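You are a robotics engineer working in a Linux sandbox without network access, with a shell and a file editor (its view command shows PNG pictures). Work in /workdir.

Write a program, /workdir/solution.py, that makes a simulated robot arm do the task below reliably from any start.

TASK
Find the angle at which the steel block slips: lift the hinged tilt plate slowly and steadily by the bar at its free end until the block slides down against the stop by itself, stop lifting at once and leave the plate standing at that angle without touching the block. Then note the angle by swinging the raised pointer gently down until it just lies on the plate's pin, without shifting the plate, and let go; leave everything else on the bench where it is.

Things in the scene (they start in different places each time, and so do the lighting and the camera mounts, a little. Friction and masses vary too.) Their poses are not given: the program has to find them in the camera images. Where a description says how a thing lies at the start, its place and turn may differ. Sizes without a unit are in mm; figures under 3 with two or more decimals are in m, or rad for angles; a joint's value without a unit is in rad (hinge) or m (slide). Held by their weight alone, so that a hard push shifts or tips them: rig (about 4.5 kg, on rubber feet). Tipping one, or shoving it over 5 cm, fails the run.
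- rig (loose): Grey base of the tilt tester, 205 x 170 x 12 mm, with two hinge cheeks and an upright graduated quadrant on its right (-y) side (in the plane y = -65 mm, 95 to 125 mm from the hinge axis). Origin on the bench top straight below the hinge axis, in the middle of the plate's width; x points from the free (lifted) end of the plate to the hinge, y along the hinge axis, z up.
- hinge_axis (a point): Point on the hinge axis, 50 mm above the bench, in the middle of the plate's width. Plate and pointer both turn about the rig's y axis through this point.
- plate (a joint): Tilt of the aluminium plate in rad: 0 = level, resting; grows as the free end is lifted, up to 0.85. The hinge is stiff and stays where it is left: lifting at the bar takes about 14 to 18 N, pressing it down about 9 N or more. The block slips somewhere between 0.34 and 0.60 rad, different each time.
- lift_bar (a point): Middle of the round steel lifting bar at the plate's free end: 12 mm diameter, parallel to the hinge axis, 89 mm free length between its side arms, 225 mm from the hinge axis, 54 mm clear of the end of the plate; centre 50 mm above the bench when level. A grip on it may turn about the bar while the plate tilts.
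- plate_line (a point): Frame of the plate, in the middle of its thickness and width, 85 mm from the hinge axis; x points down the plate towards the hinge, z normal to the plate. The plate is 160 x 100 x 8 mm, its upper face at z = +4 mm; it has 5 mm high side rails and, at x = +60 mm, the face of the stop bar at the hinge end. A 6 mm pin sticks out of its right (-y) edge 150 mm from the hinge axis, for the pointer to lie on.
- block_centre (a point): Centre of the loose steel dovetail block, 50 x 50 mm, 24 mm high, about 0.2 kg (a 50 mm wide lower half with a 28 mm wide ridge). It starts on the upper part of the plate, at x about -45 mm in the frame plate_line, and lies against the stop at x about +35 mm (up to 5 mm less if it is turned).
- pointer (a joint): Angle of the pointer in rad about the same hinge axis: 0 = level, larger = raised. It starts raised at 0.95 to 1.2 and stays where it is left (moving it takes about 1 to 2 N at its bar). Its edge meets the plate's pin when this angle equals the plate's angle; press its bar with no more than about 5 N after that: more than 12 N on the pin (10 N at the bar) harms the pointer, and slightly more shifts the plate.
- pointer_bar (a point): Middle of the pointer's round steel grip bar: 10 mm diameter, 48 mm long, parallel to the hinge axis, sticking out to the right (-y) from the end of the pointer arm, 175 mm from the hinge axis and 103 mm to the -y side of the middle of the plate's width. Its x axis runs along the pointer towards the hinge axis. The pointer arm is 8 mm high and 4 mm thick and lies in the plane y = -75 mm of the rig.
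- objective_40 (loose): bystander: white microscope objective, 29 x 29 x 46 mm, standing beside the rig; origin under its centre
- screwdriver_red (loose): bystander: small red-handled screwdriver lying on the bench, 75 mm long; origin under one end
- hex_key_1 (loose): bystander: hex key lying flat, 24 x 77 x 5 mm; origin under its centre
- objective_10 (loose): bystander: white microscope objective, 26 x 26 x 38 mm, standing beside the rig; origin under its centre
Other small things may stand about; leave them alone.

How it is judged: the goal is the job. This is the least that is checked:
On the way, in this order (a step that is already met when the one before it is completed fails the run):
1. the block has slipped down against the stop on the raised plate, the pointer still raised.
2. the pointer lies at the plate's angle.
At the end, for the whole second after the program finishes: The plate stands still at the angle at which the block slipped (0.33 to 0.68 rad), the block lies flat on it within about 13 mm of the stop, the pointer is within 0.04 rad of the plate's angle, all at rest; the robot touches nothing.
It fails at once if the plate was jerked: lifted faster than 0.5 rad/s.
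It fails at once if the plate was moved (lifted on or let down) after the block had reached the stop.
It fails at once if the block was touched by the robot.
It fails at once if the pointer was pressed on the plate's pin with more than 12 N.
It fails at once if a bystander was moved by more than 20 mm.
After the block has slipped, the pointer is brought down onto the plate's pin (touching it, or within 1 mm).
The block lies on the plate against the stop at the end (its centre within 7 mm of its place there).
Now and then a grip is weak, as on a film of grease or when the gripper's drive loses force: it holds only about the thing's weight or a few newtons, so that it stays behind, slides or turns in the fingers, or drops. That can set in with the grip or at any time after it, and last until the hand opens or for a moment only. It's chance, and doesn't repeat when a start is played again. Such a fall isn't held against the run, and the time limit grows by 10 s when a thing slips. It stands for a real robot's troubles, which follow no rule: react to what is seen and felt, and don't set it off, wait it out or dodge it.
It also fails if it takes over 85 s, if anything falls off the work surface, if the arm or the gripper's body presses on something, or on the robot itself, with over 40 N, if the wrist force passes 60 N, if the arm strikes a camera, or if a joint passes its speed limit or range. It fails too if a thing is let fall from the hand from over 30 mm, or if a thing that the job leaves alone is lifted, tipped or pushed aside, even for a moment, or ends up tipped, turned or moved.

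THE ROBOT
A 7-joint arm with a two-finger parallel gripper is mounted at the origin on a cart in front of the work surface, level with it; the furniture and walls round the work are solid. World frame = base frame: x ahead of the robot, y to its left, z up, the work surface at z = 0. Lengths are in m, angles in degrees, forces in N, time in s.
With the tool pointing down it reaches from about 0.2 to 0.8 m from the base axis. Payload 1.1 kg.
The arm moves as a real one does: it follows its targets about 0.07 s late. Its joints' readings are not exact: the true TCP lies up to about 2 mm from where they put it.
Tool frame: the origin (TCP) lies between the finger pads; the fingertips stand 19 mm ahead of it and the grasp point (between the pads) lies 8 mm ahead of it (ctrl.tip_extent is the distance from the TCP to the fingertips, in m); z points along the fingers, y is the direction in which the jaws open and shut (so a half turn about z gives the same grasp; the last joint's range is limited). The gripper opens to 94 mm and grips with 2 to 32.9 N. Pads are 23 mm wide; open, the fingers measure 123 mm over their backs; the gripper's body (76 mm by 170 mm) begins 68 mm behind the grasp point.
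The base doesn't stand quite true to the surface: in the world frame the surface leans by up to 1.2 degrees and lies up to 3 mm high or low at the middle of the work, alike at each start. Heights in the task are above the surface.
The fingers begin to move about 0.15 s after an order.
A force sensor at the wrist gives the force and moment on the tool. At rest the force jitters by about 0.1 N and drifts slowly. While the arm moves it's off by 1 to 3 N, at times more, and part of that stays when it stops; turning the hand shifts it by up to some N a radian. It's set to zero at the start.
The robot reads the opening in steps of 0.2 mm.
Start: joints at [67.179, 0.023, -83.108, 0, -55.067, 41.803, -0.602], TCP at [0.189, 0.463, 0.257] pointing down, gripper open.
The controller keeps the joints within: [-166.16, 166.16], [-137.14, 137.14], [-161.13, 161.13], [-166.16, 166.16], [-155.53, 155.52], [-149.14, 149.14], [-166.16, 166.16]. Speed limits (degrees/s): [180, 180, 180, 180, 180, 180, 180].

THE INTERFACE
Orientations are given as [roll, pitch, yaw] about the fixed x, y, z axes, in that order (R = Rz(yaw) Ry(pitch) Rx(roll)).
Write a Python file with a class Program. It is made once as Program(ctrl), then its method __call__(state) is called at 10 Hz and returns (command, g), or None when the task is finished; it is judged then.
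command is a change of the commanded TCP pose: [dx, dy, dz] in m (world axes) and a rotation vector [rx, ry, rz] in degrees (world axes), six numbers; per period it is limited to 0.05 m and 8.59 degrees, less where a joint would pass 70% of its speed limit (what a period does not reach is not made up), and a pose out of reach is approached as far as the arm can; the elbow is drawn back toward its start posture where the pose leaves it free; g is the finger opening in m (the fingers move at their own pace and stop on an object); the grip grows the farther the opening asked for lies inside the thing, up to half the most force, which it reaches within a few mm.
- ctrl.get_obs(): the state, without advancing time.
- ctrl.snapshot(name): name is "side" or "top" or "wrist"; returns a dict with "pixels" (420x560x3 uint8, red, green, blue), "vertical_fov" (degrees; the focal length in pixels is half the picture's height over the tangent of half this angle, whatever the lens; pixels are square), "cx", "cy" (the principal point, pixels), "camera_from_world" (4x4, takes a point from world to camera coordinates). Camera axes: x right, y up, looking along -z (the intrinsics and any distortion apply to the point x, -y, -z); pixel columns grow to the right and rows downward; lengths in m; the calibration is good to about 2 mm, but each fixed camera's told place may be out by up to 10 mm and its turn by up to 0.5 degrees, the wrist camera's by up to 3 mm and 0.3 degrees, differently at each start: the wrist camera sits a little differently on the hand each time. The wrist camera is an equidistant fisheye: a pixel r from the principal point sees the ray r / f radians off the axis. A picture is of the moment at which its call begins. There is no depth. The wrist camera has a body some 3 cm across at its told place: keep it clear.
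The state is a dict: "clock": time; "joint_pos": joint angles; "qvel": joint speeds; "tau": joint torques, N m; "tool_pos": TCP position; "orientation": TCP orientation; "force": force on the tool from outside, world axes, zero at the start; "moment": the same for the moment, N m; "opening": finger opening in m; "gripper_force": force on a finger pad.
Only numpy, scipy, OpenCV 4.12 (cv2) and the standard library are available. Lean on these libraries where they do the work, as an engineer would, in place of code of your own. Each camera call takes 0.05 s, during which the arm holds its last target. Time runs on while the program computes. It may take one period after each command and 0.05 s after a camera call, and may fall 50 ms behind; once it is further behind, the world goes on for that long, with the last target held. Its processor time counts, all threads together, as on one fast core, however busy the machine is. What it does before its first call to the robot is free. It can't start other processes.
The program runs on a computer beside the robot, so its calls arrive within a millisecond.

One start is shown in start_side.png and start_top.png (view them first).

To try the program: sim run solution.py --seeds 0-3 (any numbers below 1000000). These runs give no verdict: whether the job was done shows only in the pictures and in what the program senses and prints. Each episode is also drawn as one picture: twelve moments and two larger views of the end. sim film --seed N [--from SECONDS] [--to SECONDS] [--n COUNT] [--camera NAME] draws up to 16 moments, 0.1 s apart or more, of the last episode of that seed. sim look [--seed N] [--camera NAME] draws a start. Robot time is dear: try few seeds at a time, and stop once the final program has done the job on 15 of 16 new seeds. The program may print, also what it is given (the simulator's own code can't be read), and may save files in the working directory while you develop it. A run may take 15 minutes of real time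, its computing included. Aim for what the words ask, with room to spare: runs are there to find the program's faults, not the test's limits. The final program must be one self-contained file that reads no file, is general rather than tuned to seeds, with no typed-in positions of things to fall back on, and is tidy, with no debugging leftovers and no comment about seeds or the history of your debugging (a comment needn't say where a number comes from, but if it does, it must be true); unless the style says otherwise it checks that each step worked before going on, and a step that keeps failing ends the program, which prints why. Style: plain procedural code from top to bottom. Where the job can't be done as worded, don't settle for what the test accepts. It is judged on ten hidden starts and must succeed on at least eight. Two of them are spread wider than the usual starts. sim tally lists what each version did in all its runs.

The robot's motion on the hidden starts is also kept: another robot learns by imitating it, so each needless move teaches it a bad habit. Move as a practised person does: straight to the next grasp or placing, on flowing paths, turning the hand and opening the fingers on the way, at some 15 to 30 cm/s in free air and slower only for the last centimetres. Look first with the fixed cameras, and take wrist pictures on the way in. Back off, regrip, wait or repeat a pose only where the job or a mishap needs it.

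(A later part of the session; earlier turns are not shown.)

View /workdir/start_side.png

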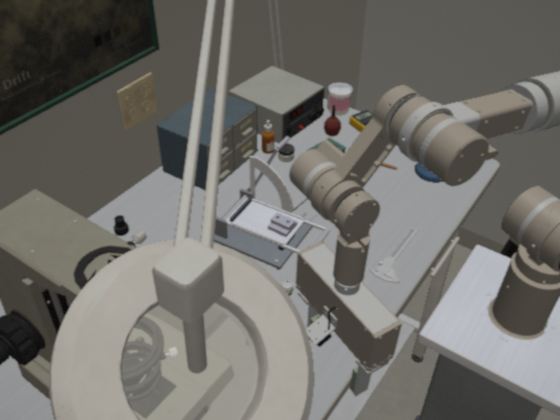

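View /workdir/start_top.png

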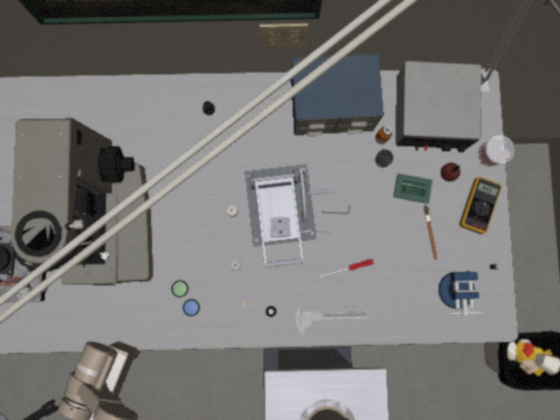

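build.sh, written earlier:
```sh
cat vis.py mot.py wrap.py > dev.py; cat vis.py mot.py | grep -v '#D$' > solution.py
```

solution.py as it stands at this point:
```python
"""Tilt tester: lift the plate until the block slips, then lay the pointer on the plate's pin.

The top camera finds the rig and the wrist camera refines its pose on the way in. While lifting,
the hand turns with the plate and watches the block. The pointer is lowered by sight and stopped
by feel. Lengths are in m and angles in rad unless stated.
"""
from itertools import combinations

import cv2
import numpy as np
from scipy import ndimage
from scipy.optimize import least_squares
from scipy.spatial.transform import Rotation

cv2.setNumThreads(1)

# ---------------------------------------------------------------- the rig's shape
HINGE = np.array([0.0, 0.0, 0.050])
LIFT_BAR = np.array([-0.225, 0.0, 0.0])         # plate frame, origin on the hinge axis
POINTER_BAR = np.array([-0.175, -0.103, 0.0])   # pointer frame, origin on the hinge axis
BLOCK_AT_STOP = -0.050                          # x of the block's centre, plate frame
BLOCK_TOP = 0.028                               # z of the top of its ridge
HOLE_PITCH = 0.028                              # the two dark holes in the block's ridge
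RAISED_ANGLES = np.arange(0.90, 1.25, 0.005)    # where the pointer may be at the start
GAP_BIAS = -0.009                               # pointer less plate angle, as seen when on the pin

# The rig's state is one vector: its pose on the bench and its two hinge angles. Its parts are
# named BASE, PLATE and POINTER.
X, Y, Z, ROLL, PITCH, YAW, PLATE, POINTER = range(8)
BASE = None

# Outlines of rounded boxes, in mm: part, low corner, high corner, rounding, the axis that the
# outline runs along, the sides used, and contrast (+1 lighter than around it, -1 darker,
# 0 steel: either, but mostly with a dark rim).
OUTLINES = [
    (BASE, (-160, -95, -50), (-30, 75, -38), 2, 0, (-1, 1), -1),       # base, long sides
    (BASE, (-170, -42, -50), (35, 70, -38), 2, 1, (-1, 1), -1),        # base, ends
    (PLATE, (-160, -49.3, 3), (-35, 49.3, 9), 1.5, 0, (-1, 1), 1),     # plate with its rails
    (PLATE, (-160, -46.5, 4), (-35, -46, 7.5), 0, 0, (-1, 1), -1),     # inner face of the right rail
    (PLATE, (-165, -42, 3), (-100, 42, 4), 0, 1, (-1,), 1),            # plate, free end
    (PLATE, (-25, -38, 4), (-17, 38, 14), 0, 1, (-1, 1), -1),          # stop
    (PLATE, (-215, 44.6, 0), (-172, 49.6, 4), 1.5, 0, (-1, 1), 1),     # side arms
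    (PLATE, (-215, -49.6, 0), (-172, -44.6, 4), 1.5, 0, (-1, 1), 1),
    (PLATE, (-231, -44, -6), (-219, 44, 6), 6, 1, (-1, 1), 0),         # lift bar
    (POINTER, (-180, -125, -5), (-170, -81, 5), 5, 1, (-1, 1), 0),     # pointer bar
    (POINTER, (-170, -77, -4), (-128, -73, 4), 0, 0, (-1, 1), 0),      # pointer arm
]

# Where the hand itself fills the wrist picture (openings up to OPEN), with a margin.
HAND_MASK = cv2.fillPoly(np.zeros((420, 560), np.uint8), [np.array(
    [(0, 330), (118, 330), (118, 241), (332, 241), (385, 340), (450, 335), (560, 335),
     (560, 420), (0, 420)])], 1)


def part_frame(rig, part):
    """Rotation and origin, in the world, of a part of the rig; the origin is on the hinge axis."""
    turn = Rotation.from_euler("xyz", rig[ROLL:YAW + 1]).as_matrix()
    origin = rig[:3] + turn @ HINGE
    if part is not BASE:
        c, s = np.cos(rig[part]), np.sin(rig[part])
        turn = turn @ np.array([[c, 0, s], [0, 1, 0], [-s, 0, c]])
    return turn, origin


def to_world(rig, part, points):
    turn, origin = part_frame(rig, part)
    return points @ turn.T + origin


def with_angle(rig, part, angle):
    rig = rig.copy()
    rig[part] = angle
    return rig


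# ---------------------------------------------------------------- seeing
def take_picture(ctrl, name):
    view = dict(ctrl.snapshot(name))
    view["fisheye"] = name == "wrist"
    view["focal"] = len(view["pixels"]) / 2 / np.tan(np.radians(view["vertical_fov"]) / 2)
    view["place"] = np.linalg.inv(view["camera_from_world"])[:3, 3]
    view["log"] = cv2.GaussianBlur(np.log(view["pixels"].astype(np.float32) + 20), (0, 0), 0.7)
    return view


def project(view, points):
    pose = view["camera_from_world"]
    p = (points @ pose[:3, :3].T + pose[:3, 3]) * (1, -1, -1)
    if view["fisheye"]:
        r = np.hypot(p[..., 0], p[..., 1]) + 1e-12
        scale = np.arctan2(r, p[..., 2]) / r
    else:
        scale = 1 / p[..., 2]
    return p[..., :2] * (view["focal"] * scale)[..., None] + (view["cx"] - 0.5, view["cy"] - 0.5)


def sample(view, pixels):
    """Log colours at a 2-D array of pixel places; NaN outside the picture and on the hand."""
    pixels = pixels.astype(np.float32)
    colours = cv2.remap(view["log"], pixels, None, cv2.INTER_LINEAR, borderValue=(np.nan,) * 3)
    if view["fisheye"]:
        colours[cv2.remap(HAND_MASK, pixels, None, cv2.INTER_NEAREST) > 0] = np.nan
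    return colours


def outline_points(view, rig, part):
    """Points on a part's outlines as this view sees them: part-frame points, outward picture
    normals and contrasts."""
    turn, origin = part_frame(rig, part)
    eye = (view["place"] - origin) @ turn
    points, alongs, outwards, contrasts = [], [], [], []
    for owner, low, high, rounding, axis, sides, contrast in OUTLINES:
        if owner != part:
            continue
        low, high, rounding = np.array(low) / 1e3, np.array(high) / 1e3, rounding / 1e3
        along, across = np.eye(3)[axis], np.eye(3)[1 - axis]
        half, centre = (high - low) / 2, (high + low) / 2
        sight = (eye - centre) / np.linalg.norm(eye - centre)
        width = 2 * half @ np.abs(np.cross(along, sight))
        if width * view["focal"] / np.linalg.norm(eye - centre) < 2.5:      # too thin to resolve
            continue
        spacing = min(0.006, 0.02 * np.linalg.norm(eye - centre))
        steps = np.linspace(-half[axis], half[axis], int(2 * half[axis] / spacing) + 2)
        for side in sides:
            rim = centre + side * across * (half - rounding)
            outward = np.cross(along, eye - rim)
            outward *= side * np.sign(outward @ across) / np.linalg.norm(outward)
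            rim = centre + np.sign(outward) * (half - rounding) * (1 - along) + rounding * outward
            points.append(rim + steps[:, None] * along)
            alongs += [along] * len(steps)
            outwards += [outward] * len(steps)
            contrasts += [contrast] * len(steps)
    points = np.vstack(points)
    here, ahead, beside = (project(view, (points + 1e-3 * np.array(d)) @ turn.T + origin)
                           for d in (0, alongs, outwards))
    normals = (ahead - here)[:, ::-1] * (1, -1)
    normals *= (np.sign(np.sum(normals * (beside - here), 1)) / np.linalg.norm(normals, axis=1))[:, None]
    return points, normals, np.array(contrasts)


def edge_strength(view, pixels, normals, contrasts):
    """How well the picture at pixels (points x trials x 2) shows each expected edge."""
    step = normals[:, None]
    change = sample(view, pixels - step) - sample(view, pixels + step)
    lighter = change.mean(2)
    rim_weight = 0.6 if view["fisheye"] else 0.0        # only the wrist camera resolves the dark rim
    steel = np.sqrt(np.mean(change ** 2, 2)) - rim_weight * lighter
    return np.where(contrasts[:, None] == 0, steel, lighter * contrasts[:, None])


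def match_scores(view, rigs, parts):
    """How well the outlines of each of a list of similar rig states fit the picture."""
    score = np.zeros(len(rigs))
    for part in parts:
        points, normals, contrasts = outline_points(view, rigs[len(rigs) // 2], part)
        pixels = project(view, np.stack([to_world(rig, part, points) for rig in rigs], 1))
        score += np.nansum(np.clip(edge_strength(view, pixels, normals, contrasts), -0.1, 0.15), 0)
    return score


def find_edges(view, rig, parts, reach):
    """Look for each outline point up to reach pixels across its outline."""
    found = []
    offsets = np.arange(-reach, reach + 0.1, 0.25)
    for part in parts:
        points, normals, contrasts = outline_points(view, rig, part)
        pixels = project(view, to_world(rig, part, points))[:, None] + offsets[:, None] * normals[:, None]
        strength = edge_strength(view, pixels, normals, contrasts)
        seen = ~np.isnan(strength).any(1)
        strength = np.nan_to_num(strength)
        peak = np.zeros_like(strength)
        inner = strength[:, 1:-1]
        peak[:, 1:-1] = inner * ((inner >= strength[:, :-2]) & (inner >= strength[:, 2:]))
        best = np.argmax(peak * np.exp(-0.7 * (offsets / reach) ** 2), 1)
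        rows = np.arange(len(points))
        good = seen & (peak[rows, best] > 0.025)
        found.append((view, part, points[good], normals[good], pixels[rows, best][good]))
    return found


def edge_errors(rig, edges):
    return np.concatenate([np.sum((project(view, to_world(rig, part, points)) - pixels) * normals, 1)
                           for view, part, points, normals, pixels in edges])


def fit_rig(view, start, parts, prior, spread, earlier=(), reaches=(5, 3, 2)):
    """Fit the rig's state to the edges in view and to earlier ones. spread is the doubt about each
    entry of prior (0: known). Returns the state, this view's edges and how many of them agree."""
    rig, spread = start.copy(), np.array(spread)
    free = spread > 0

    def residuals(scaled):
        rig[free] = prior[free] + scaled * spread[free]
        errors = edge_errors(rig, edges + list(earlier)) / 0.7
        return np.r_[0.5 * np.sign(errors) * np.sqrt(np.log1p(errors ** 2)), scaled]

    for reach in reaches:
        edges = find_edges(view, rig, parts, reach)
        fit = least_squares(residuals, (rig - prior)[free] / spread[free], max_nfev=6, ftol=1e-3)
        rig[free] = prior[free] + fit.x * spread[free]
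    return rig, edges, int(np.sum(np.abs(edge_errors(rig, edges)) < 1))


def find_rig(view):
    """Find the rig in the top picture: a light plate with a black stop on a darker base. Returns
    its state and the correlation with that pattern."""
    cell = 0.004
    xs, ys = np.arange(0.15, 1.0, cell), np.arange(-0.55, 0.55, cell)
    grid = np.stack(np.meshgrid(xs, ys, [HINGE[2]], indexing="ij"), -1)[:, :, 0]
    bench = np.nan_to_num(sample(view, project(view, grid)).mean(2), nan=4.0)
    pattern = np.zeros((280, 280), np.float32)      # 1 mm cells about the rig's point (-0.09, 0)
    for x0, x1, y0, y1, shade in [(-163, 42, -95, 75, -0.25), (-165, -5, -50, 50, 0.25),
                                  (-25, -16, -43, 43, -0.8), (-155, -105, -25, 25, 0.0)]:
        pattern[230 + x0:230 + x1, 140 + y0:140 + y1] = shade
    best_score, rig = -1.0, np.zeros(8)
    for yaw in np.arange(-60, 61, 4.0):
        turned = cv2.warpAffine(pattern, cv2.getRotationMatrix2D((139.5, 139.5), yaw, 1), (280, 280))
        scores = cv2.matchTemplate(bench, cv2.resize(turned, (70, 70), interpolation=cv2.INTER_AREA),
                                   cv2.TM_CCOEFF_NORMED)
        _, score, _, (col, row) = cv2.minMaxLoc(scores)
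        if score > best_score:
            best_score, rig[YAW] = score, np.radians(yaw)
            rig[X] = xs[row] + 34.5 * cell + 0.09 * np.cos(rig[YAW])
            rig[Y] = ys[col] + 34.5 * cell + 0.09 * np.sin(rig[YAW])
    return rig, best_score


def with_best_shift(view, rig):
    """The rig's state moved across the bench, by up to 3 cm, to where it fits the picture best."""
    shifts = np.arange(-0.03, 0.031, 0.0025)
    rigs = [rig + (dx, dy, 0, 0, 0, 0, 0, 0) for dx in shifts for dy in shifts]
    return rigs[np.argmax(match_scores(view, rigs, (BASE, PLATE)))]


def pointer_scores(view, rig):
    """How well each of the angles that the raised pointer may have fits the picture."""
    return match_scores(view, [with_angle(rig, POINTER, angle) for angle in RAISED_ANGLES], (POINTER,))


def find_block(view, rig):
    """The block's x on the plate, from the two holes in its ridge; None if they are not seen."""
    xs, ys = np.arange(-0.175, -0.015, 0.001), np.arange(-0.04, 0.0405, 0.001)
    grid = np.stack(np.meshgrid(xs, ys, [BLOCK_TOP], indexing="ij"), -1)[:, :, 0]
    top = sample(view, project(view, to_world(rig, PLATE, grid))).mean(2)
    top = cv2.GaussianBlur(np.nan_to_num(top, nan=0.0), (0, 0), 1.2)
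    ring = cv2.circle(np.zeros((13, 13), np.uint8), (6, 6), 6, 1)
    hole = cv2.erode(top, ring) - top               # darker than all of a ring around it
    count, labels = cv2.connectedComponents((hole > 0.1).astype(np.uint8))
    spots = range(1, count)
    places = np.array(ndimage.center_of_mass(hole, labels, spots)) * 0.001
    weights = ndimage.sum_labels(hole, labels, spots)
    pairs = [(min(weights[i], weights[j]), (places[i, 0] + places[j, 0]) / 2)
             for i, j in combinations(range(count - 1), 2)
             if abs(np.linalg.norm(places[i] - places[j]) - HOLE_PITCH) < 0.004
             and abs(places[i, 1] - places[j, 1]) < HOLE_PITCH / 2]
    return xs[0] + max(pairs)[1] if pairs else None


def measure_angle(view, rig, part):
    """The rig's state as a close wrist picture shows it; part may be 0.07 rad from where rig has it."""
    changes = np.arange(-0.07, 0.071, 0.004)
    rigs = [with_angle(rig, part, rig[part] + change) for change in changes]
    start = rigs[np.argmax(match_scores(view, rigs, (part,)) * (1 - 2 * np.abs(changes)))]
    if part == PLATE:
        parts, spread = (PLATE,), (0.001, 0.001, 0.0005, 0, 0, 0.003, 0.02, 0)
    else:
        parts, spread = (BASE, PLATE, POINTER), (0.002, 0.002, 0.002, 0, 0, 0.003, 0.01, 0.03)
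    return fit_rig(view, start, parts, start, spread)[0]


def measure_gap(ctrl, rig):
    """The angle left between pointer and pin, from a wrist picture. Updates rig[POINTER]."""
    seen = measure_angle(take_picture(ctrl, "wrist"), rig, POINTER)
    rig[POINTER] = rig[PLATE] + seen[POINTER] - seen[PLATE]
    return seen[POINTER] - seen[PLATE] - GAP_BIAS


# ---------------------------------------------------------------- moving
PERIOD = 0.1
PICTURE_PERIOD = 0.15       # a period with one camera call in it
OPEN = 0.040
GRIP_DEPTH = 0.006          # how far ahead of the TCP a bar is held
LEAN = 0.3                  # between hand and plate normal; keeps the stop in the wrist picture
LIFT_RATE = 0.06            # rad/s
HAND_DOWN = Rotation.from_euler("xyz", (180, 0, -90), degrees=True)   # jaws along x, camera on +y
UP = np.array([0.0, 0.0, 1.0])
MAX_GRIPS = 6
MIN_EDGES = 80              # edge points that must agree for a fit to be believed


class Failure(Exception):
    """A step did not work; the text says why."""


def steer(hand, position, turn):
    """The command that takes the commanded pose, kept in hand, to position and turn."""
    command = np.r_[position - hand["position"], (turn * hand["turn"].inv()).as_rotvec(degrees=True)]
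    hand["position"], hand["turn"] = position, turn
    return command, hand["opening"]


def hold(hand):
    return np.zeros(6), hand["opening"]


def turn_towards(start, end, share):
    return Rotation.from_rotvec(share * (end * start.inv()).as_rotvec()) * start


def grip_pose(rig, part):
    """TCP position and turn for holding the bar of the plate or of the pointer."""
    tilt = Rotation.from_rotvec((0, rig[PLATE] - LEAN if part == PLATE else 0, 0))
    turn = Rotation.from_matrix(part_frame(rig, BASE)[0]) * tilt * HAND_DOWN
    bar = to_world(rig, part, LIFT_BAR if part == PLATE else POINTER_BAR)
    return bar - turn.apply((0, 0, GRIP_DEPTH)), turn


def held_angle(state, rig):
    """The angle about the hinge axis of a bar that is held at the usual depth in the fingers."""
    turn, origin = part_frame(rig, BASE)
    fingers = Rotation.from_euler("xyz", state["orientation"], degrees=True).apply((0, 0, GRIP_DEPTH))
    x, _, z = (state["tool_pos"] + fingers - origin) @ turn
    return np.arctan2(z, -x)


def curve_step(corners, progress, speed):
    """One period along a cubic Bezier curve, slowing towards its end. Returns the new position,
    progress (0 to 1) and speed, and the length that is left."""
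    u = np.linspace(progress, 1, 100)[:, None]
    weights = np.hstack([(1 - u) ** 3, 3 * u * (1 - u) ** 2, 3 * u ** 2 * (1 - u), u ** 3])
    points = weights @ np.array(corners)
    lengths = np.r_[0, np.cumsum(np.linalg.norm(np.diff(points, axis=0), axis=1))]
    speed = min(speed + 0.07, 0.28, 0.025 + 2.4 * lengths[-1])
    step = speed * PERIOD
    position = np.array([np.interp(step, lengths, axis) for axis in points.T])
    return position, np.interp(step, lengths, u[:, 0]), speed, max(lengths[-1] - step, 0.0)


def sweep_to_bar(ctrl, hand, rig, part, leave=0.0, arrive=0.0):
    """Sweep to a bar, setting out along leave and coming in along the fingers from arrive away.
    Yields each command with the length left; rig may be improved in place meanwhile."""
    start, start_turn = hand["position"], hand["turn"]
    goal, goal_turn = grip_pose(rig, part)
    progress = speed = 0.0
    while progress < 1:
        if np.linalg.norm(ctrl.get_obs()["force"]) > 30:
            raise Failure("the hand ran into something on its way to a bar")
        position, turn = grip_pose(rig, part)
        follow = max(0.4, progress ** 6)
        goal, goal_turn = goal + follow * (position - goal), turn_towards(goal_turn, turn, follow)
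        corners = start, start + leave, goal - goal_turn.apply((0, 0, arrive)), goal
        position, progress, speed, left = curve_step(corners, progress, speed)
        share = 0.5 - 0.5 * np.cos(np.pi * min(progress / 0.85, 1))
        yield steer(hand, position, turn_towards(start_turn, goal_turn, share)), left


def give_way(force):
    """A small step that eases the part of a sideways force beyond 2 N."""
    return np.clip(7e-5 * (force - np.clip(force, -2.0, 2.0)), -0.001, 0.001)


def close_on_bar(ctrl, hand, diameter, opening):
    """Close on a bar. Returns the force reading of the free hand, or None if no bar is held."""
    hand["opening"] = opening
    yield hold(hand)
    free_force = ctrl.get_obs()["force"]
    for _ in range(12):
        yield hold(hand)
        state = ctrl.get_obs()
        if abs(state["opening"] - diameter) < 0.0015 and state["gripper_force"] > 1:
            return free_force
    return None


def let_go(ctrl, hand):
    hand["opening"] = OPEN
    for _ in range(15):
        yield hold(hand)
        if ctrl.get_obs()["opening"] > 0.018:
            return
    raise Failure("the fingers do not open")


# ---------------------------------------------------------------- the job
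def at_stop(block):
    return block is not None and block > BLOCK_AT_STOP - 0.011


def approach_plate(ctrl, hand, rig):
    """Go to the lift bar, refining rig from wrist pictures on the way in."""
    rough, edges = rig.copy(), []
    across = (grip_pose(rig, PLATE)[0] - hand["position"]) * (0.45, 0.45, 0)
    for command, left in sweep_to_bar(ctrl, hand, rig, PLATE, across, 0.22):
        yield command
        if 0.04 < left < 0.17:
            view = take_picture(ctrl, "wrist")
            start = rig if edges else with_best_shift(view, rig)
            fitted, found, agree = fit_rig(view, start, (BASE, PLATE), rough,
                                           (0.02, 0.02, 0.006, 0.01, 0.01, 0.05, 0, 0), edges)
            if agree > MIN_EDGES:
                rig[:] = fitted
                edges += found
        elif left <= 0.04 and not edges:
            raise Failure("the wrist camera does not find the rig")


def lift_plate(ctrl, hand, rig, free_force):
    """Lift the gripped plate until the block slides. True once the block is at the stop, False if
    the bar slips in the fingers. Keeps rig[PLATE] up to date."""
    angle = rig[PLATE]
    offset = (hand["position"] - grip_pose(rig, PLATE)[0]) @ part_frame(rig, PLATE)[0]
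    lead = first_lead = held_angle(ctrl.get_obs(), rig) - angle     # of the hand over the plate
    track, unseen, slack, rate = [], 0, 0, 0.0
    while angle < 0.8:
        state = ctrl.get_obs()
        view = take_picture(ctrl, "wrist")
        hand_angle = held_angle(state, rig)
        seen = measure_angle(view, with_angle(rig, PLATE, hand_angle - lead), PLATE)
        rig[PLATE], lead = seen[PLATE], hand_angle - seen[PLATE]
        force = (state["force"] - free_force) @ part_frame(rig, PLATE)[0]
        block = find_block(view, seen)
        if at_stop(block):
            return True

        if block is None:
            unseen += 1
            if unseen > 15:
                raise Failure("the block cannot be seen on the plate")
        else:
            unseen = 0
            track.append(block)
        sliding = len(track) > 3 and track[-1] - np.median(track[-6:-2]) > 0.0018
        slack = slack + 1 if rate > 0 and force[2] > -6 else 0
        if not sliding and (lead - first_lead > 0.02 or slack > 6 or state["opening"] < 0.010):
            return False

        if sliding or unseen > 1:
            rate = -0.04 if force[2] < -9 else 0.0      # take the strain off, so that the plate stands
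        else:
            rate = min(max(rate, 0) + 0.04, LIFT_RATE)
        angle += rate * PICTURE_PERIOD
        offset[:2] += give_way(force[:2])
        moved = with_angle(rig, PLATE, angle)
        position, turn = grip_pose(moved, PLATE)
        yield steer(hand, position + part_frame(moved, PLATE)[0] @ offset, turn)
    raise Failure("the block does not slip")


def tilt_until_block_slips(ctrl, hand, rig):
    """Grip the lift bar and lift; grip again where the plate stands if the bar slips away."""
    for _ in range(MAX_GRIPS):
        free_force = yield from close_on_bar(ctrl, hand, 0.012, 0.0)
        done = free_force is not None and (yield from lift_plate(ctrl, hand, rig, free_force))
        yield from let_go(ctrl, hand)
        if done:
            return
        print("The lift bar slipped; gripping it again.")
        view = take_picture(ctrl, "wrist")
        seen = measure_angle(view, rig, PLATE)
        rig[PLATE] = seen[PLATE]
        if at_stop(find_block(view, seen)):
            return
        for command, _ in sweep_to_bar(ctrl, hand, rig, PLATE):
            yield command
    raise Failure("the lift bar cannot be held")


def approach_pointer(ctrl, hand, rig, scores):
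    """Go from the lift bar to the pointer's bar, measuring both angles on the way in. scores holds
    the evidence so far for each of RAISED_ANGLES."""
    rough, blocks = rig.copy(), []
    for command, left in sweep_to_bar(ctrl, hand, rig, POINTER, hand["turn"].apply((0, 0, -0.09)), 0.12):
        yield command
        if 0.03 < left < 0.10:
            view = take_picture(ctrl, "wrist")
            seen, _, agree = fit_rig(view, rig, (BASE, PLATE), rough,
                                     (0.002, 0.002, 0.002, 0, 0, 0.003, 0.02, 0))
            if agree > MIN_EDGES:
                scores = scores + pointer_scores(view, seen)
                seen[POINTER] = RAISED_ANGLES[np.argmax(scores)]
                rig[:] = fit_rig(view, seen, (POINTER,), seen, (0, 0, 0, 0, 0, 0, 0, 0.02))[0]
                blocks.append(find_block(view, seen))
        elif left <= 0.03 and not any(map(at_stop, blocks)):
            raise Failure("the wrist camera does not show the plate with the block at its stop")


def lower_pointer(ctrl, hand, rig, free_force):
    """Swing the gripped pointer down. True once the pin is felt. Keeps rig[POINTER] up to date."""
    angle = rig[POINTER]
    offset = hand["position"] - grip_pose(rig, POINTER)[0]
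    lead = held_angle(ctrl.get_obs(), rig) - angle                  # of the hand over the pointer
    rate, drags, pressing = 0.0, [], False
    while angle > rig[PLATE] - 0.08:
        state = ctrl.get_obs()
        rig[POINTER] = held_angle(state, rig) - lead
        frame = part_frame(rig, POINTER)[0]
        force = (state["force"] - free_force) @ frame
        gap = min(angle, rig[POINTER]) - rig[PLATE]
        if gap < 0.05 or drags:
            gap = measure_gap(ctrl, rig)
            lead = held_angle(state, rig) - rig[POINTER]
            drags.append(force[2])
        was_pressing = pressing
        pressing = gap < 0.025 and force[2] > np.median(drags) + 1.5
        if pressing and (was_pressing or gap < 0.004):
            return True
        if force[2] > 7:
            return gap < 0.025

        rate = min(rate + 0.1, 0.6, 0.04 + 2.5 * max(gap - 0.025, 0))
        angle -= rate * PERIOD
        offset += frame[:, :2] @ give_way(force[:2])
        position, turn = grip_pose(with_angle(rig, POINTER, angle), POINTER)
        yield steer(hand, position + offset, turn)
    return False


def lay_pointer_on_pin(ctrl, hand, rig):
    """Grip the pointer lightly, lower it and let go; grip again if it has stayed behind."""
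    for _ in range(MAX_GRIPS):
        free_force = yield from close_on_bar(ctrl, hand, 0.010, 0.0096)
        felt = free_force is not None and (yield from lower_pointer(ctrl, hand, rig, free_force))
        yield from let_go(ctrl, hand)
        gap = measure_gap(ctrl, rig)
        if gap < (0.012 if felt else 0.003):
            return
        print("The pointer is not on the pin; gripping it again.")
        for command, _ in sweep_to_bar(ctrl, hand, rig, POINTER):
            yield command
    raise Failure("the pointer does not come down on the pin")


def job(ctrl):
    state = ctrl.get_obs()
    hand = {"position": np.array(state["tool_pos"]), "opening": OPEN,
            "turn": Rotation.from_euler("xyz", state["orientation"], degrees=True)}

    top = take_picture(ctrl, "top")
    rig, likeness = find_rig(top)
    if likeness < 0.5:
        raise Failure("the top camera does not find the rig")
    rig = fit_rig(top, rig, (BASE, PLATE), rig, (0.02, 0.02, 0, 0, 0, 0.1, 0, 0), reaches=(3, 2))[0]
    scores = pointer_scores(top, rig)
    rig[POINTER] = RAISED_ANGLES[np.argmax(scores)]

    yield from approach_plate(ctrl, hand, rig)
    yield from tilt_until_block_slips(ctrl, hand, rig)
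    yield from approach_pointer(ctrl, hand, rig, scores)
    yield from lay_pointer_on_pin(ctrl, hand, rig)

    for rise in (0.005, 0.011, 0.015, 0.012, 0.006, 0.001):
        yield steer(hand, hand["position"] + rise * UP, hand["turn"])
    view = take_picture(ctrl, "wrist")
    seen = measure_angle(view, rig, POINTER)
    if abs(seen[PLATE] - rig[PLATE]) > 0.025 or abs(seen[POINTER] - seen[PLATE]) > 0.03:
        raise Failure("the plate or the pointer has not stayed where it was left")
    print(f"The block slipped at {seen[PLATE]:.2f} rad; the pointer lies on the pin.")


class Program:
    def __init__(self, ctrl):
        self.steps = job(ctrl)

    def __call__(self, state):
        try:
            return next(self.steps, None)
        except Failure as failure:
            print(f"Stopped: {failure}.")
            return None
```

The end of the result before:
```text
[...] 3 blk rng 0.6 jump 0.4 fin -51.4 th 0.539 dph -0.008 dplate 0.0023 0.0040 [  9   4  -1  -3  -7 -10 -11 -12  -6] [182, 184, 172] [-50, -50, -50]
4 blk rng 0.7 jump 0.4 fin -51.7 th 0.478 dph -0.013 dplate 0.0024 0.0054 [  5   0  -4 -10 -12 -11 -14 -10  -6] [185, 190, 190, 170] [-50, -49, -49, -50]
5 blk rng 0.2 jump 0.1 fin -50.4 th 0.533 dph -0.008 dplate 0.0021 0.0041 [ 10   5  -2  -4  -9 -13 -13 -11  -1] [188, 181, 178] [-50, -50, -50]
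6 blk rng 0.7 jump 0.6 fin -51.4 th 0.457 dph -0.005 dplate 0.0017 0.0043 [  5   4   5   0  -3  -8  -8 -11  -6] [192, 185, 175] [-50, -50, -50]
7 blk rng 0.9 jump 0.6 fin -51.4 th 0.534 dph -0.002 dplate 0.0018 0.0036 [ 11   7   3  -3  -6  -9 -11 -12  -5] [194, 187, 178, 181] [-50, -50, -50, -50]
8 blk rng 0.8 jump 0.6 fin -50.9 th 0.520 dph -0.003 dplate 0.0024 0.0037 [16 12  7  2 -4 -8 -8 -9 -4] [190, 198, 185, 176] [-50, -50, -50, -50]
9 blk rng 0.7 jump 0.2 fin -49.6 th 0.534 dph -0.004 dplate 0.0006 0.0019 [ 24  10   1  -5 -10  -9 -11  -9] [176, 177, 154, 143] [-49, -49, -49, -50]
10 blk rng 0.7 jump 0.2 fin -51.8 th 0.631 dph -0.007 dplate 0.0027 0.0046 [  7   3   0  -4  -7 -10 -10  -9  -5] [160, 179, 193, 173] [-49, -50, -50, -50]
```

```bash
cd /workdir; python3 - <<'E'
s=open('mot.py').read()
s=s.replace('''    if abs(seen[PLATE] - rig[PLATE]) > 0.025 or abs(seen[POINTER] - seen[PLATE]) > 0.03:
        raise Failure("the plate or the pointer has not stayed where it was left")
    print(f"The block slipped at {seen[PLATE]:.2f} rad; the pointer lies on the pin.")''','''    if not at_stop(find_block(view, seen)) or seen[POINTER] - seen[PLATE] > 0.01:
        raise Failure("the last picture does not show the block at the stop and the pointer on the pin")
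    print(f"The block slipped at {rig[PLATE]:.3f} rad; the pointer shows {seen[POINTER]:.3f} rad.")''')
open('mot.py','w').write(s)
E
sh build.sh; sim run solution.py --seeds 300-307 | grep -v drawn
```

```text
seed 300: ran (20.4 s)
  peaks (forces smoothed over 0.04 s; joint_speed as a share of its limit): {'wrist_N': 16.38, 'joint_speed': 0.21}
  printed:
    The block slipped at 0.486 rad; the pointer shows 0.489 rad.
seed 301: ran (19.15 s)
  peaks (forces smoothed over 0.04 s; joint_speed as a share of its limit): {'wrist_N': 17.27, 'joint_speed': 0.37}
  printed:
    The block slipped at 0.432 rad; the pointer shows 0.433 rad.
seed 302: ran (21.85 s)
  peaks (forces smoothed over 0.04 s; joint_speed as a share of its limit): {'wrist_N': 16.97, 'joint_speed': 0.32}
  printed:
    The block slipped at 0.572 rad; the pointer shows 0.573 rad.
seed 303: ran (19.7 s)
  peaks (forces smoothed over 0.04 s; joint_speed as a share of its limit): {'wrist_N': 16.38, 'joint_speed': 0.21}
  printed:
    The block slipped at 0.470 rad; the pointer shows 0.467 rad.
seed 304: ran (19.55 s)
  peaks (forces smoothed over 0.04 s; joint_speed as a share of its limit): {'wrist_N': 18.48, 'joint_speed': 0.29}
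  printed:
    The block slipped at 0.466 rad; the pointer shows 0.467 rad.
seed 305: ran (20.85 s)
  peaks (forces smoothed over 0.04 s; joint_speed as a share of its limit): {'wrist_N': 17.06, 'joint_speed': 0.27}
  printed:
    The block slipped at 0.528 rad; the pointer shows 0.527 rad.
seed 306: ran (21.2 s)
  peaks (forces smoothed over 0.04 s; joint_speed as a share of its limit): {'wrist_N': 15.81, 'joint_speed': 0.35}
  printed:
    The block slipped at 0.597 rad; the pointer shows 0.595 rad.
seed 307: ran (23.55 s)
  peaks (forces smoothed over 0.04 s; joint_speed as a share of its limit): {'wrist_N': 16.03, 'joint_speed': 0.37}
  printed:
    The lift bar slipped; gripping it again.
    The block slipped at 0.611 rad; the pointer shows 0.616 rad.
8 run
```

```bash
cd /workdir; sim run solution.py --seeds 308-315 | grep -v drawn; ls pics | grep -E '_3(0|1)[0-9]'; python3 - <<'E'
import cv2,glob,numpy as np
I=[]
for s in range(300,316):
    im=cv2.imread(glob.glob(f'pics/film_*_{s}.png')[0]);I.append(cv2.putText(im[675:960,130:560].copy(),str(s),(350,20),0,.7,(0,255,255),2))
cv2.imwrite('m.png',np.vstack([np.hstack(I[i:i+4]) for i in range(0,16,4)]))
E
sim film --seed 307 --from 2.5 --to 16 --n 16 --camera wrist
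```

View /workdir/m.png

```text
seed 308: ran (21.3 s)
  peaks (forces smoothed over 0.04 s; joint_speed as a share of its limit): {'wrist_N': 19.69, 'joint_speed': 0.3}
  printed:
    The block slipped at 0.562 rad; the pointer shows 0.559 rad.
seed 309: ran (22.35 s)
  peaks (forces smoothed over 0.04 s; joint_speed as a share of its limit): {'wrist_N': 18.93, 'joint_speed': 0.3}
  printed:
    The block slipped at 0.606 rad; the pointer shows 0.607 rad.
seed 310: ran (20.65 s)
  peaks (forces smoothed over 0.04 s; joint_speed as a share of its limit): {'wrist_N': 16.78, 'joint_speed': 0.29}
  printed:
    The block slipped at 0.559 rad; the pointer shows 0.557 rad.
seed 311: ran (19.25 s)
  peaks (forces smoothed over 0.04 s; joint_speed as a share of its limit): {'wrist_N': 17.09, 'joint_speed': 0.3}
  printed:
    The block slipped at 0.452 rad; the pointer shows 0.450 rad.
seed 312: ran (19.85 s)
  peaks (forces smoothed over 0.04 s; joint_speed as a share of its limit): {'wrist_N': 18.61, 'joint_speed': 0.16}
  printed:
    The block slipped at 0.469 rad; the pointer shows 0.464 rad.
seed 313: ran (19.9 s)
  peaks (forces smoothed over 0.04 s; joint_speed as a share of its limit): {'wrist_N': 17.41, 'joint_speed': 0.23}
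  printed:
    The block slipped at 0.503 rad; the pointer shows 0.504 rad.
seed 314: ran (21.15 s)
  peaks (forces smoothed over 0.04 s; joint_speed as a share of its limit): {'wrist_N': 18.16, 'joint_speed': 0.27}
  printed:
    The block slipped at 0.563 rad; the pointer shows 0.563 rad.
seed 315: ran (21.75 s)
  peaks (forces smoothed over 0.04 s; joint_speed as a share of its limit): {'wrist_N': 16.3, 'joint_speed': 0.35}
  printed:
    The block slipped at 0.608 rad; the pointer shows 0.607 rad.
8 run
film_30_300.png
film_30_301.png
film_30_302.png
film_30_303.png
film_30_304.png
film_30_305.png
film_30_306.png
film_30_307.png
film_38_308.png
film_38_309.png
film_38_310.png
film_38_311.png
film_38_312.png
film_38_313.png
film_38_314.png
film_38_315.png
picture: /workdir/pics/part_1_307.png
```

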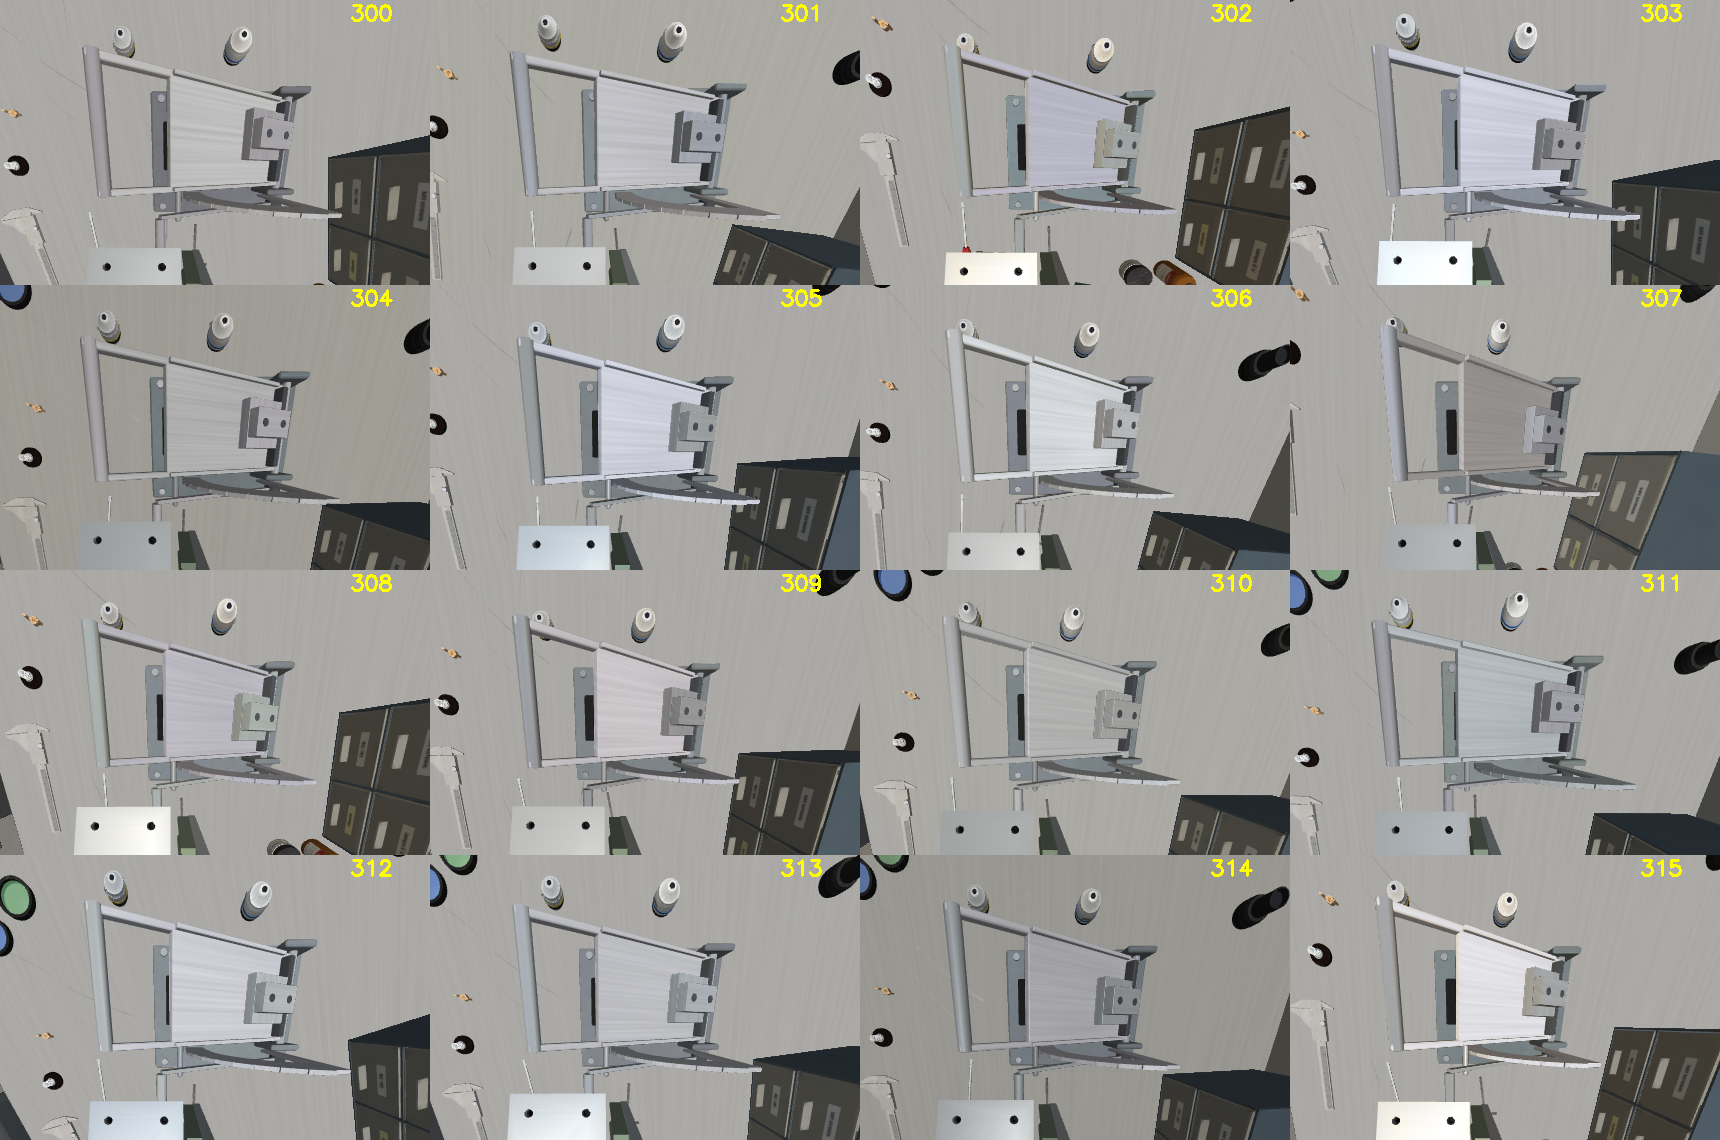

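View /workdir/pics/part_1_307.png

```bash
cd /workdir; sim run dev.py --seeds 307 | head -5; grep -v '^P ' d/r11.txt | cut -c1-120
```

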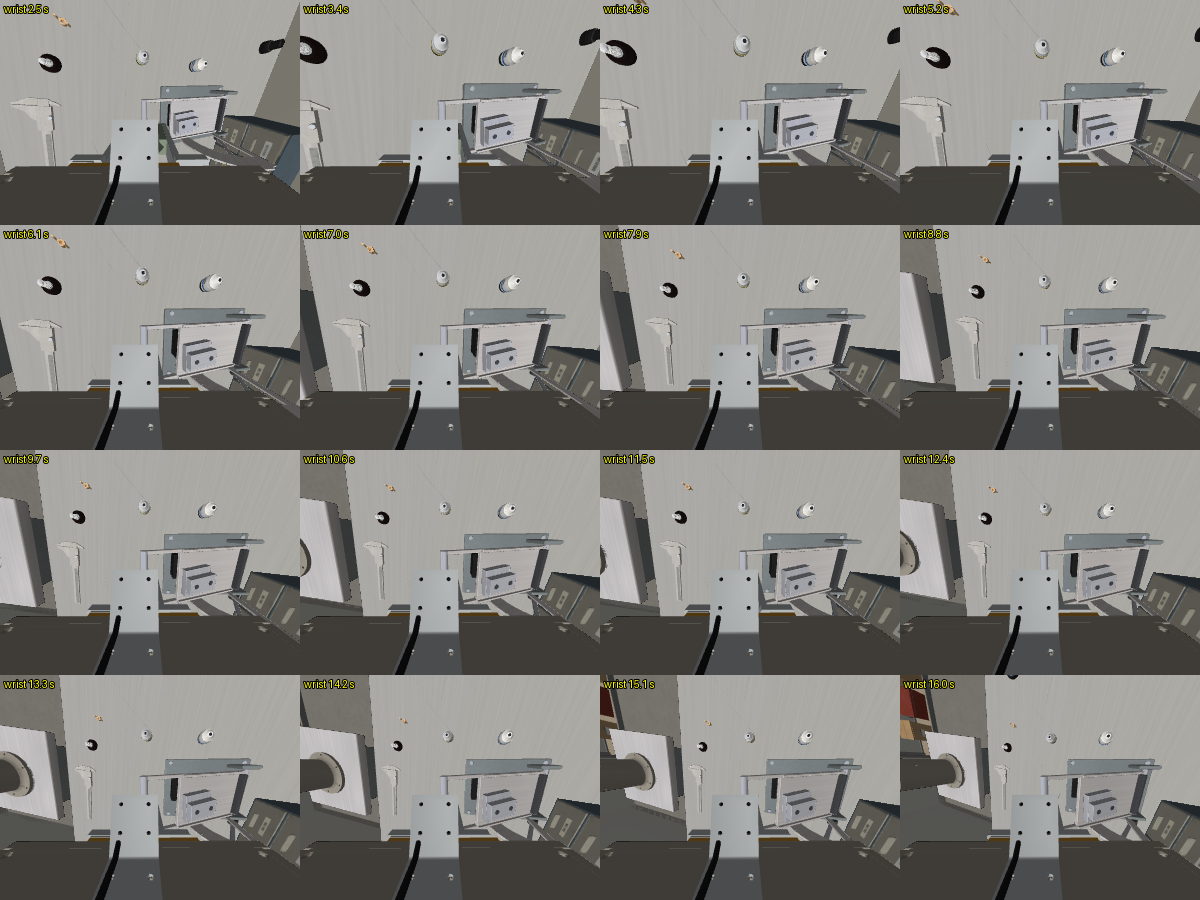

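```text
seed 307: ran (24.37 s, 0.82 s of it while the program computed)
  peaks (forces smoothed over 0.04 s; joint_speed as a share of its limit): {'wrist_N': 16.03, 'joint_speed': 0.37}
  printed:
    /workdir/d/r11
seed 307 drawn, picture: /workdir/pics/film_39_307.png
top 0.8217524290084839 [0.7033 0.0934 0.     0.     0.     0.1486 0.     0.98  ]
in 0.16 [ 0.7058  0.0827  0.0004  0.0156 -0.0004  0.1501  0.      0.98  ] 133 -0.13390793541493662
in 0.133 [ 0.7055  0.0831  0.0006  0.0198 -0.0015  0.151   0.      0.98  ] 143 -0.13377415677064264
in 0.105 [ 0.7055  0.0833  0.0009  0.022  -0.0054  0.152   0.      0.98  ] 155 -0.13357048532641114
in 0.077 [ 0.7053  0.0835  0.001   0.0231 -0.0071  0.1524  0.      0.98  ] 153 -0.13349627718493604
in 0.056 [ 0.7053  0.0836  0.001   0.0233 -0.008   0.1527  0.      0.98  ] 165 -0.13348479476455055
in 0.04 [ 0.7054  0.0837  0.0009  0.0235 -0.009   0.1528  0.      0.98  ] 170 -0.1334448263723364
grip 3.55 0.011484 16.44519567489624 [-7.4136 -5.1016  8.6409]
L 3.55 0.000 -0.003 -0.1327 [-8.  -3.7  8.8] [0. 0. 0.] 0.6 0.011484 16.4 0.0
L 3.70 0.006 -0.003 -0.1327 [-8.  -3.7  8.9] [-0.4 -0.1  0. ] 0.6 0.011484 16.4 0.04
L 3.85 0.015 -0.002 -0.1326 [ 3.1 -4.8 -5.1] [-0.8 -0.2  0. ] 0.6 0.011484 16.4 0.06
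L 4.00 0.024 -0.002 -0.1326 [  6.5  -5.6 -14. ] [-0.8 -0.4  0. ] 0.9 0.011484 16.4 0.06
L 4.15 0.033 0.003 -0.1326 [  7.2  -4.1 -13.8] [-0.4 -0.7  0. ] 0.8 0.011484 16.4 0.06
L 4.30 0.042 0.011 -0.1326 [  6.1  -2.5 -14.2] [-0.1 -0.8  0. ] 0.8 0.011484 16.5 0.06
L 4.45 0.051 0.019 -0.1326 [  6.5  -1.7 -14.3] [ 0.2 -0.9  0. ] 0.8 0.011484 16.4 0.06
L 4.60 0.060 0.027 -0.1327 [  5.8  -0.2 -14.4] [ 0.5 -0.9  0. ] 0.7 0.011484 16.5 0.06
L 4.75 0.069 0.038 -0.1327 [  5.5   2.1 -14.7] [ 0.8 -0.9  0. ] 0.7 0.011484 16.5 0.06
L 4.90 0.078 0.049 -0.1327 [  4.6   4.7 -14.3] [ 1.  -0.9  0. ] 0.8 0.011484 16.5 0.06
L 5.05 0.087 0.058 -0.1326 [  3.9   4.1 -14.2] [ 1.2 -0.7  0. ] 0.7 0.011484 16.5 0.06
L 5.20 0.096 0.071 -0.1327 [  2.9   4.3 -14.4] [ 1.4 -0.5  0. ] 0.5 0.011484 16.5 0.06
L 5.35 0.105 0.086 -0.1326 [ -0.8   3.  -14.6] [ 1.4 -0.4  0. ] 0.7 0.011484 16.4 0.06
L 5.50 0.114 0.098 -0.1326 [ -3.6   2.  -14.4] [ 1.4 -0.3  0. ] 0.7 0.011484 16.4 0.06
L 5.65 0.123 0.108 -0.1327 [ -3.3   2.1 -14.8] [ 1.3 -0.3  0. ] 0.7 0.011484 16.4 0.06
L 5.80 0.132 0.118 -0.1326 [ -3.2   1.7 -14.9] [ 1.2 -0.3  0. ] 0.5 0.011484 16.4 0.06
L 5.95 0.141 0.127 -0.1327 [ -3.1   1.9 -14.9] [ 1.1 -0.3  0. ] 0.5 0.011484 16.4 0.06
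L 6.10 0.150 0.137 -0.1327 [ -3.1   2.1 -14.5] [ 1.  -0.3  0. ] 0.5 0.011484 16.4 0.06
L 6.25 0.159 0.145 -0.1327 [ -2.9   1.8 -14.1] [ 1.  -0.3  0. ] 0.5 0.011484 16.4 0.06
L 6.40 0.168 0.155 -0.1327 [ -2.8   1.9 -14.5] [ 0.9 -0.3  0. ] 0.5 0.011484 16.4 0.06
L 6.55 0.177 0.165 -0.1328 [ -2.6   1.8 -14.2] [ 0.8 -0.3  0. ] 0.3 0.011484 16.4 0.06
L 6.70 0.186 0.174 -0.1326 [ -2.3   1.8 -15.4] [ 0.8 -0.3  0. ] 0.4 0.011484 16.4 0.06
L 6.85 0.195 0.183 -0.1328 [ -2.4   2.2 -15.2] [ 0.8 -0.3  0. ] 0.3 0.011484 16.4 0.06
L 7.00 0.204 0.192 -0.1327 [ -2.3   2.1 -14.4] [ 0.8 -0.3  0. ] 0.3 0.011484 16.4 0.06
L 7.15 0.213 0.201 -0.1327 [ -2.3   2.  -14.7] [ 0.7 -0.3  0. ] 0.4 0.011484 16.4 0.06
L 7.30 0.222 0.210 -0.1327 [ -2.    2.2 -14.5] [ 0.7 -0.3  0. ] 0.5 0.011484 16.4 0.06
L 7.45 0.231 0.218 -0.1327 [ -1.9   2.4 -15.3] [ 0.7 -0.2  0. ] 0.6 0.011484 16.4 0.06
L 7.60 0.240 0.227 -0.1327 [ -2.5   1.8 -15.1] [ 0.7 -0.2  0. ] 0.7 0.011484 16.4 0.06
L 7.75 0.249 0.236 -0.1327 [ -1.9   1.6 -15.2] [ 0.7 -0.2  0. ] 0.7 0.011484 16.4 0.06
L 7.90 0.258 0.245 -0.1327 [ -1.9   2.1 -14.7] [ 0.7 -0.2  0. ] 0.6 0.011484 16.4 0.06
L 8.05 0.267 0.254 -0.1328 [ -2.4   2.2 -15. ] [ 0.7 -0.2  0. ] 0.6 0.011484 16.4 0.06
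L 8.20 0.276 0.263 -0.1327 [ -2.    1.6 -14.4] [ 0.6 -0.2  0. ] 0.6 0.011484 16.4 0.06
L 8.35 0.285 0.272 -0.1326 [ -2.4   2.4 -14.6] [ 0.6 -0.2  0. ] 0.7 0.011484 16.4 0.06
L 8.50 0.294 0.281 -0.1327 [ -2.3   2.  -15.2] [ 0.6 -0.2  0. ] 0.6 0.011484 16.4 0.06
L 8.65 0.303 0.291 -0.1328 [ -1.9   2.2 -14.6] [ 0.6 -0.2  0. ] 0.5 0.011484 16.4 0.06
L 8.80 0.312 0.292 -0.1307 [ -2.5   2.7 -15. ] [ 0.6 -0.2  0. ] 2.3 0.011484 16.4 0.06
L 8.95 0.306 0.297 -0.1305 [ -3.5   2.7 -13.7] [ 0.6 -0.1  0. ] 2.5 0.011484 16.4 -0.04
L 9.10 0.300 0.305 -0.1327 [-10.4   3.4  -5.4] [ 0.5 -0.1  0. ] 0.4 0.011484 16.4 -0.04
L 9.25 0.306 0.292 -0.1297 [-8.4  3.  -7.1] [-0.1  0.   0. ] 3.4 0.011484 16.4 0.04
L 9.40 0.306 0.305 -0.1327 [-6.9  3.  -7.3] [-0.6  0.1  0. ] 0.4 0.011484 16.4 0.0
L 9.55 0.312 0.297 -0.1306 [-3.2  2.8 -9.9] [-0.9  0.2  0. ] 2.4 0.011484 16.4 0.04
L 9.70 0.321 0.297 -0.1294 [  0.2   2.  -14.6] [-1.   0.2  0. ] 4.0 0.011484 16.4 0.06
L 9.85 0.315 0.310 -0.1303 [ -0.9   1.6 -14.2] [-1.   0.2  0. ] 3.0 0.011484 16.4 -0.04
L 10.00 0.321 0.311 -0.1305 [ -1.6   1.6 -13.8] [-1.   0.2  0. ] 2.7 0.011484 16.4 0.04
L 10.15 0.330 0.316 -0.1305 [ -0.    1.3 -15.2] [-1.   0.2  0. ] 2.6 0.011484 16.4 0.06
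L 10.30 0.339 0.318 -0.1289 [ -0.6   1.3 -14.5] [-1.   0.2  0. ] 4.5 0.011484 16.4 0.06
L 10.45 0.348 0.329 -0.1291 [ -0.4   0.6 -14.8] [-1.   0.2  0. ] 4.1 0.011484 16.4 0.06
L 10.60 0.357 0.335 -0.1286 [ -0.7   0.8 -14.7] [-1.   0.2  0. ] 4.6 0.011484 16.4 0.06
The lift bar slipped; gripping it again.
grip 11.6 0.011484 16.449823826551437 [-3.7918 -1.4353  2.674 ]
L 11.60 0.339 0.343 -0.1289 [-4.6 -0.8  1.2] [0. 0. 0.] -0.9 0.011484 16.4 0.0
L 11.75 0.345 0.340 -0.1282 [-3.9 -0.7  1.3] [-0.2  0.   0. ] -0.2 0.011484 16.4 0.04
L 11.90 0.354 0.348 -0.1297 [  7.5  -1.6 -12.1] [-0.3  0.   0. ] -1.8 0.011484 16.4 0.06
L 12.05 0.363 0.343 -0.1283 [  5.6  -1.5 -14.2] [0.1 0.  0. ] 0.0 0.011484 16.4 0.06
L 12.20 0.372 0.355 -0.1283 [  3.8  -0.3 -14.7] [0.3 0.  0. ] 0.4 0.011484 16.5 0.06
L 12.35 0.381 0.369 -0.1281 [  2.7  -0.7 -13.7] [0.4 0.  0. ] 0.2 0.011484 16.4 0.06
L 12.50 0.390 0.381 -0.1282 [  2.9   0.1 -14.4] [0.5 0.  0. ] -0.1 0.011484 16.5 0.06
L 12.65 0.399 0.389 -0.1281 [  1.4   0.9 -13.9] [0.6 0.  0. ] 0.1 0.011484 16.5 0.06
L 12.80 0.408 0.398 -0.128 [  0.2  -2.5 -14.3] [0.6 0.  0. ] 0.3 0.011484 16.5 0.06
L 12.95 0.417 0.407 -0.128 [  0.1  -3.2 -14.1] [ 0.6 -0.   0. ] 0.4 0.011484 16.5 0.06
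L 13.10 0.426 0.416 -0.1279 [ -0.1  -2.5 -14. ] [ 0.6 -0.1  0. ] 0.4 0.011484 16.5 0.06
L 13.25 0.435 0.425 -0.128 [  0.5  -2.8 -14.4] [ 0.6 -0.1  0. ] 0.4 0.011484 16.5 0.06
L 13.40 0.444 0.435 -0.128 [  0.2  -2.6 -14.6] [ 0.6 -0.2  0. ] 0.2 0.011484 16.5 0.06
L 13.55 0.453 0.445 -0.1281 [  0.3  -2.6 -14.7] [ 0.6 -0.2  0. ] 0.2 0.011484 16.5 0.06
L 13.70 0.462 0.456 -0.1282 [  0.7  -2.  -14.4] [ 0.6 -0.3  0. ] -0.4 0.011484 16.5 0.06
L 13.85 0.471 0.466 -0.1282 [  0.7  -2.5 -13.9] [ 0.6 -0.3  0. ] -0.5 0.011484 16.5 0.06
L 14.00 0.480 0.476 -0.1283 [  0.7  -2.3 -14.7] [ 0.6 -0.3  0. ] -0.6 0.011484 16.5 0.06
L 14.15 0.489 0.485 -0.1284 [  0.6  -2.4 -14.5] [ 0.6 -0.4  0. ] -0.7 0.011484 16.4 0.06
L 14.30 0.498 0.495 -0.1285 [  0.2  -1.9 -14.2] [ 0.6 -0.4  0. ] -1.0 0.011484 16.4 0.06
L 14.45 0.507 0.505 -0.1286 [  0.7  -1.9 -14.4] [ 0.6 -0.4  0. ] -1.1 0.011484 16.4 0.06
L 14.60 0.516 0.514 -0.1289 [  0.9  -1.5 -14.4] [ 0.6 -0.4  0. ] -1.1 0.011484 16.4 0.06
L 14.75 0.525 0.523 -0.1286 [  0.9  -1.9 -14.1] [ 0.6 -0.4  0. ] -1.1 0.011484 16.5 0.06
L 14.90 0.534 0.533 -0.1288 [  1.4  -1.3 -14.4] [ 0.6 -0.4  0. ] -1.3 0.011484 16.4 0.06
L 15.05 0.543 0.542 -0.1287 [  1.   -1.8 -13.9] [ 0.6 -0.4  0. ] -1.2 0.011484 16.4 0.06
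L 15.20 0.552 0.550 -0.1284 [  1.6  -2.7 -14.2] [ 0.6 -0.4  0. ] -0.9 0.011484 16.5 0.06
L 15.35 0.561 0.559 -0.1286 [  1.1  -1.7 -14.9] [ 0.6 -0.4  0. ] -1.0 0.011484 16.5 0.06
L 15.50 0.570 0.567 -0.1285 [  1.6  -2.2 -14.7] [ 0.6 -0.4  0. ] -0.8 0.011484 16.5 0.06
L 15.65 0.579 0.576 -0.1283 [  1.3  -2.3 -14.7] [ 0.6 -0.4  0. ] -0.7 0.011484 16.5 0.06
L 15.80 0.588 0.586 -0.1285 [  1.1  -1.9 -14. ] [ 0.6 -0.5  0. ] -0.9 0.011484 16.5 0.06
L 15.95 0.597 0.594 -0.127 [  1.8  -1.9 -14.6] [ 0.6 -0.5  0. ] -0.7 0.011484 16.5 0.06
L 16.10 0.606 0.600 -0.1187 [  1.9  -2.1 -14.3] [ 0.6 -0.5  0. ] -0.0 0.011484 16.5 0.06
L 16.25 0.600 0.607 -0.1015 [  0.4  -1.6 -13.2] [ 0.6 -0.5  0. ] -0.3 0.011484 16.5 -0.04
L 16.40 0.594 0.609 -0.0739 [-6.3 -1.3 -7.2] [ 0.6 -0.5  0. ] -0.8 0.011484 16.5 -0.04
L 16.55 0.594 0.611 -0.0483 [-4.7 -1.4 -7.8] [ 0.3 -0.5  0. ] -1.2 0.011484 16.4 0.0
pt 0.076 [ 0.7052  0.0834  0.0001  0.0235 -0.009   0.1531  0.6107  1.    ] 173 [np.float64(-0.04833382693726149)] 2.4
pt 0.055 [ 0.7051  0.0833  0.0003  0.0235 -0.009   0.1539  0.6107  0.9928] 163 [np.float64(-0.048439821243830866)] 5.3
pt 0.04 [ 0.7051  0.0833 -0.0003  0.0235 -0.009   0.1544  0.6107  0.99  ] 151 [np.float64(-0.0482318585519827)] 8.6
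grip 19.05 0.009701999999999999 4.645186141133308 [ 2.5223  0.5145 -2.5733]
released True 0.023186165464648238 0.6107192610679554
end [ 0.7052  0.0839 -0.0028  0.0235 -0.009   0.1572  0.6101  0.6157] 0.014567048402690177 -0.04627920616528633
The block slipped at 0.611 rad; the pointer shows 0.616 rad.
```

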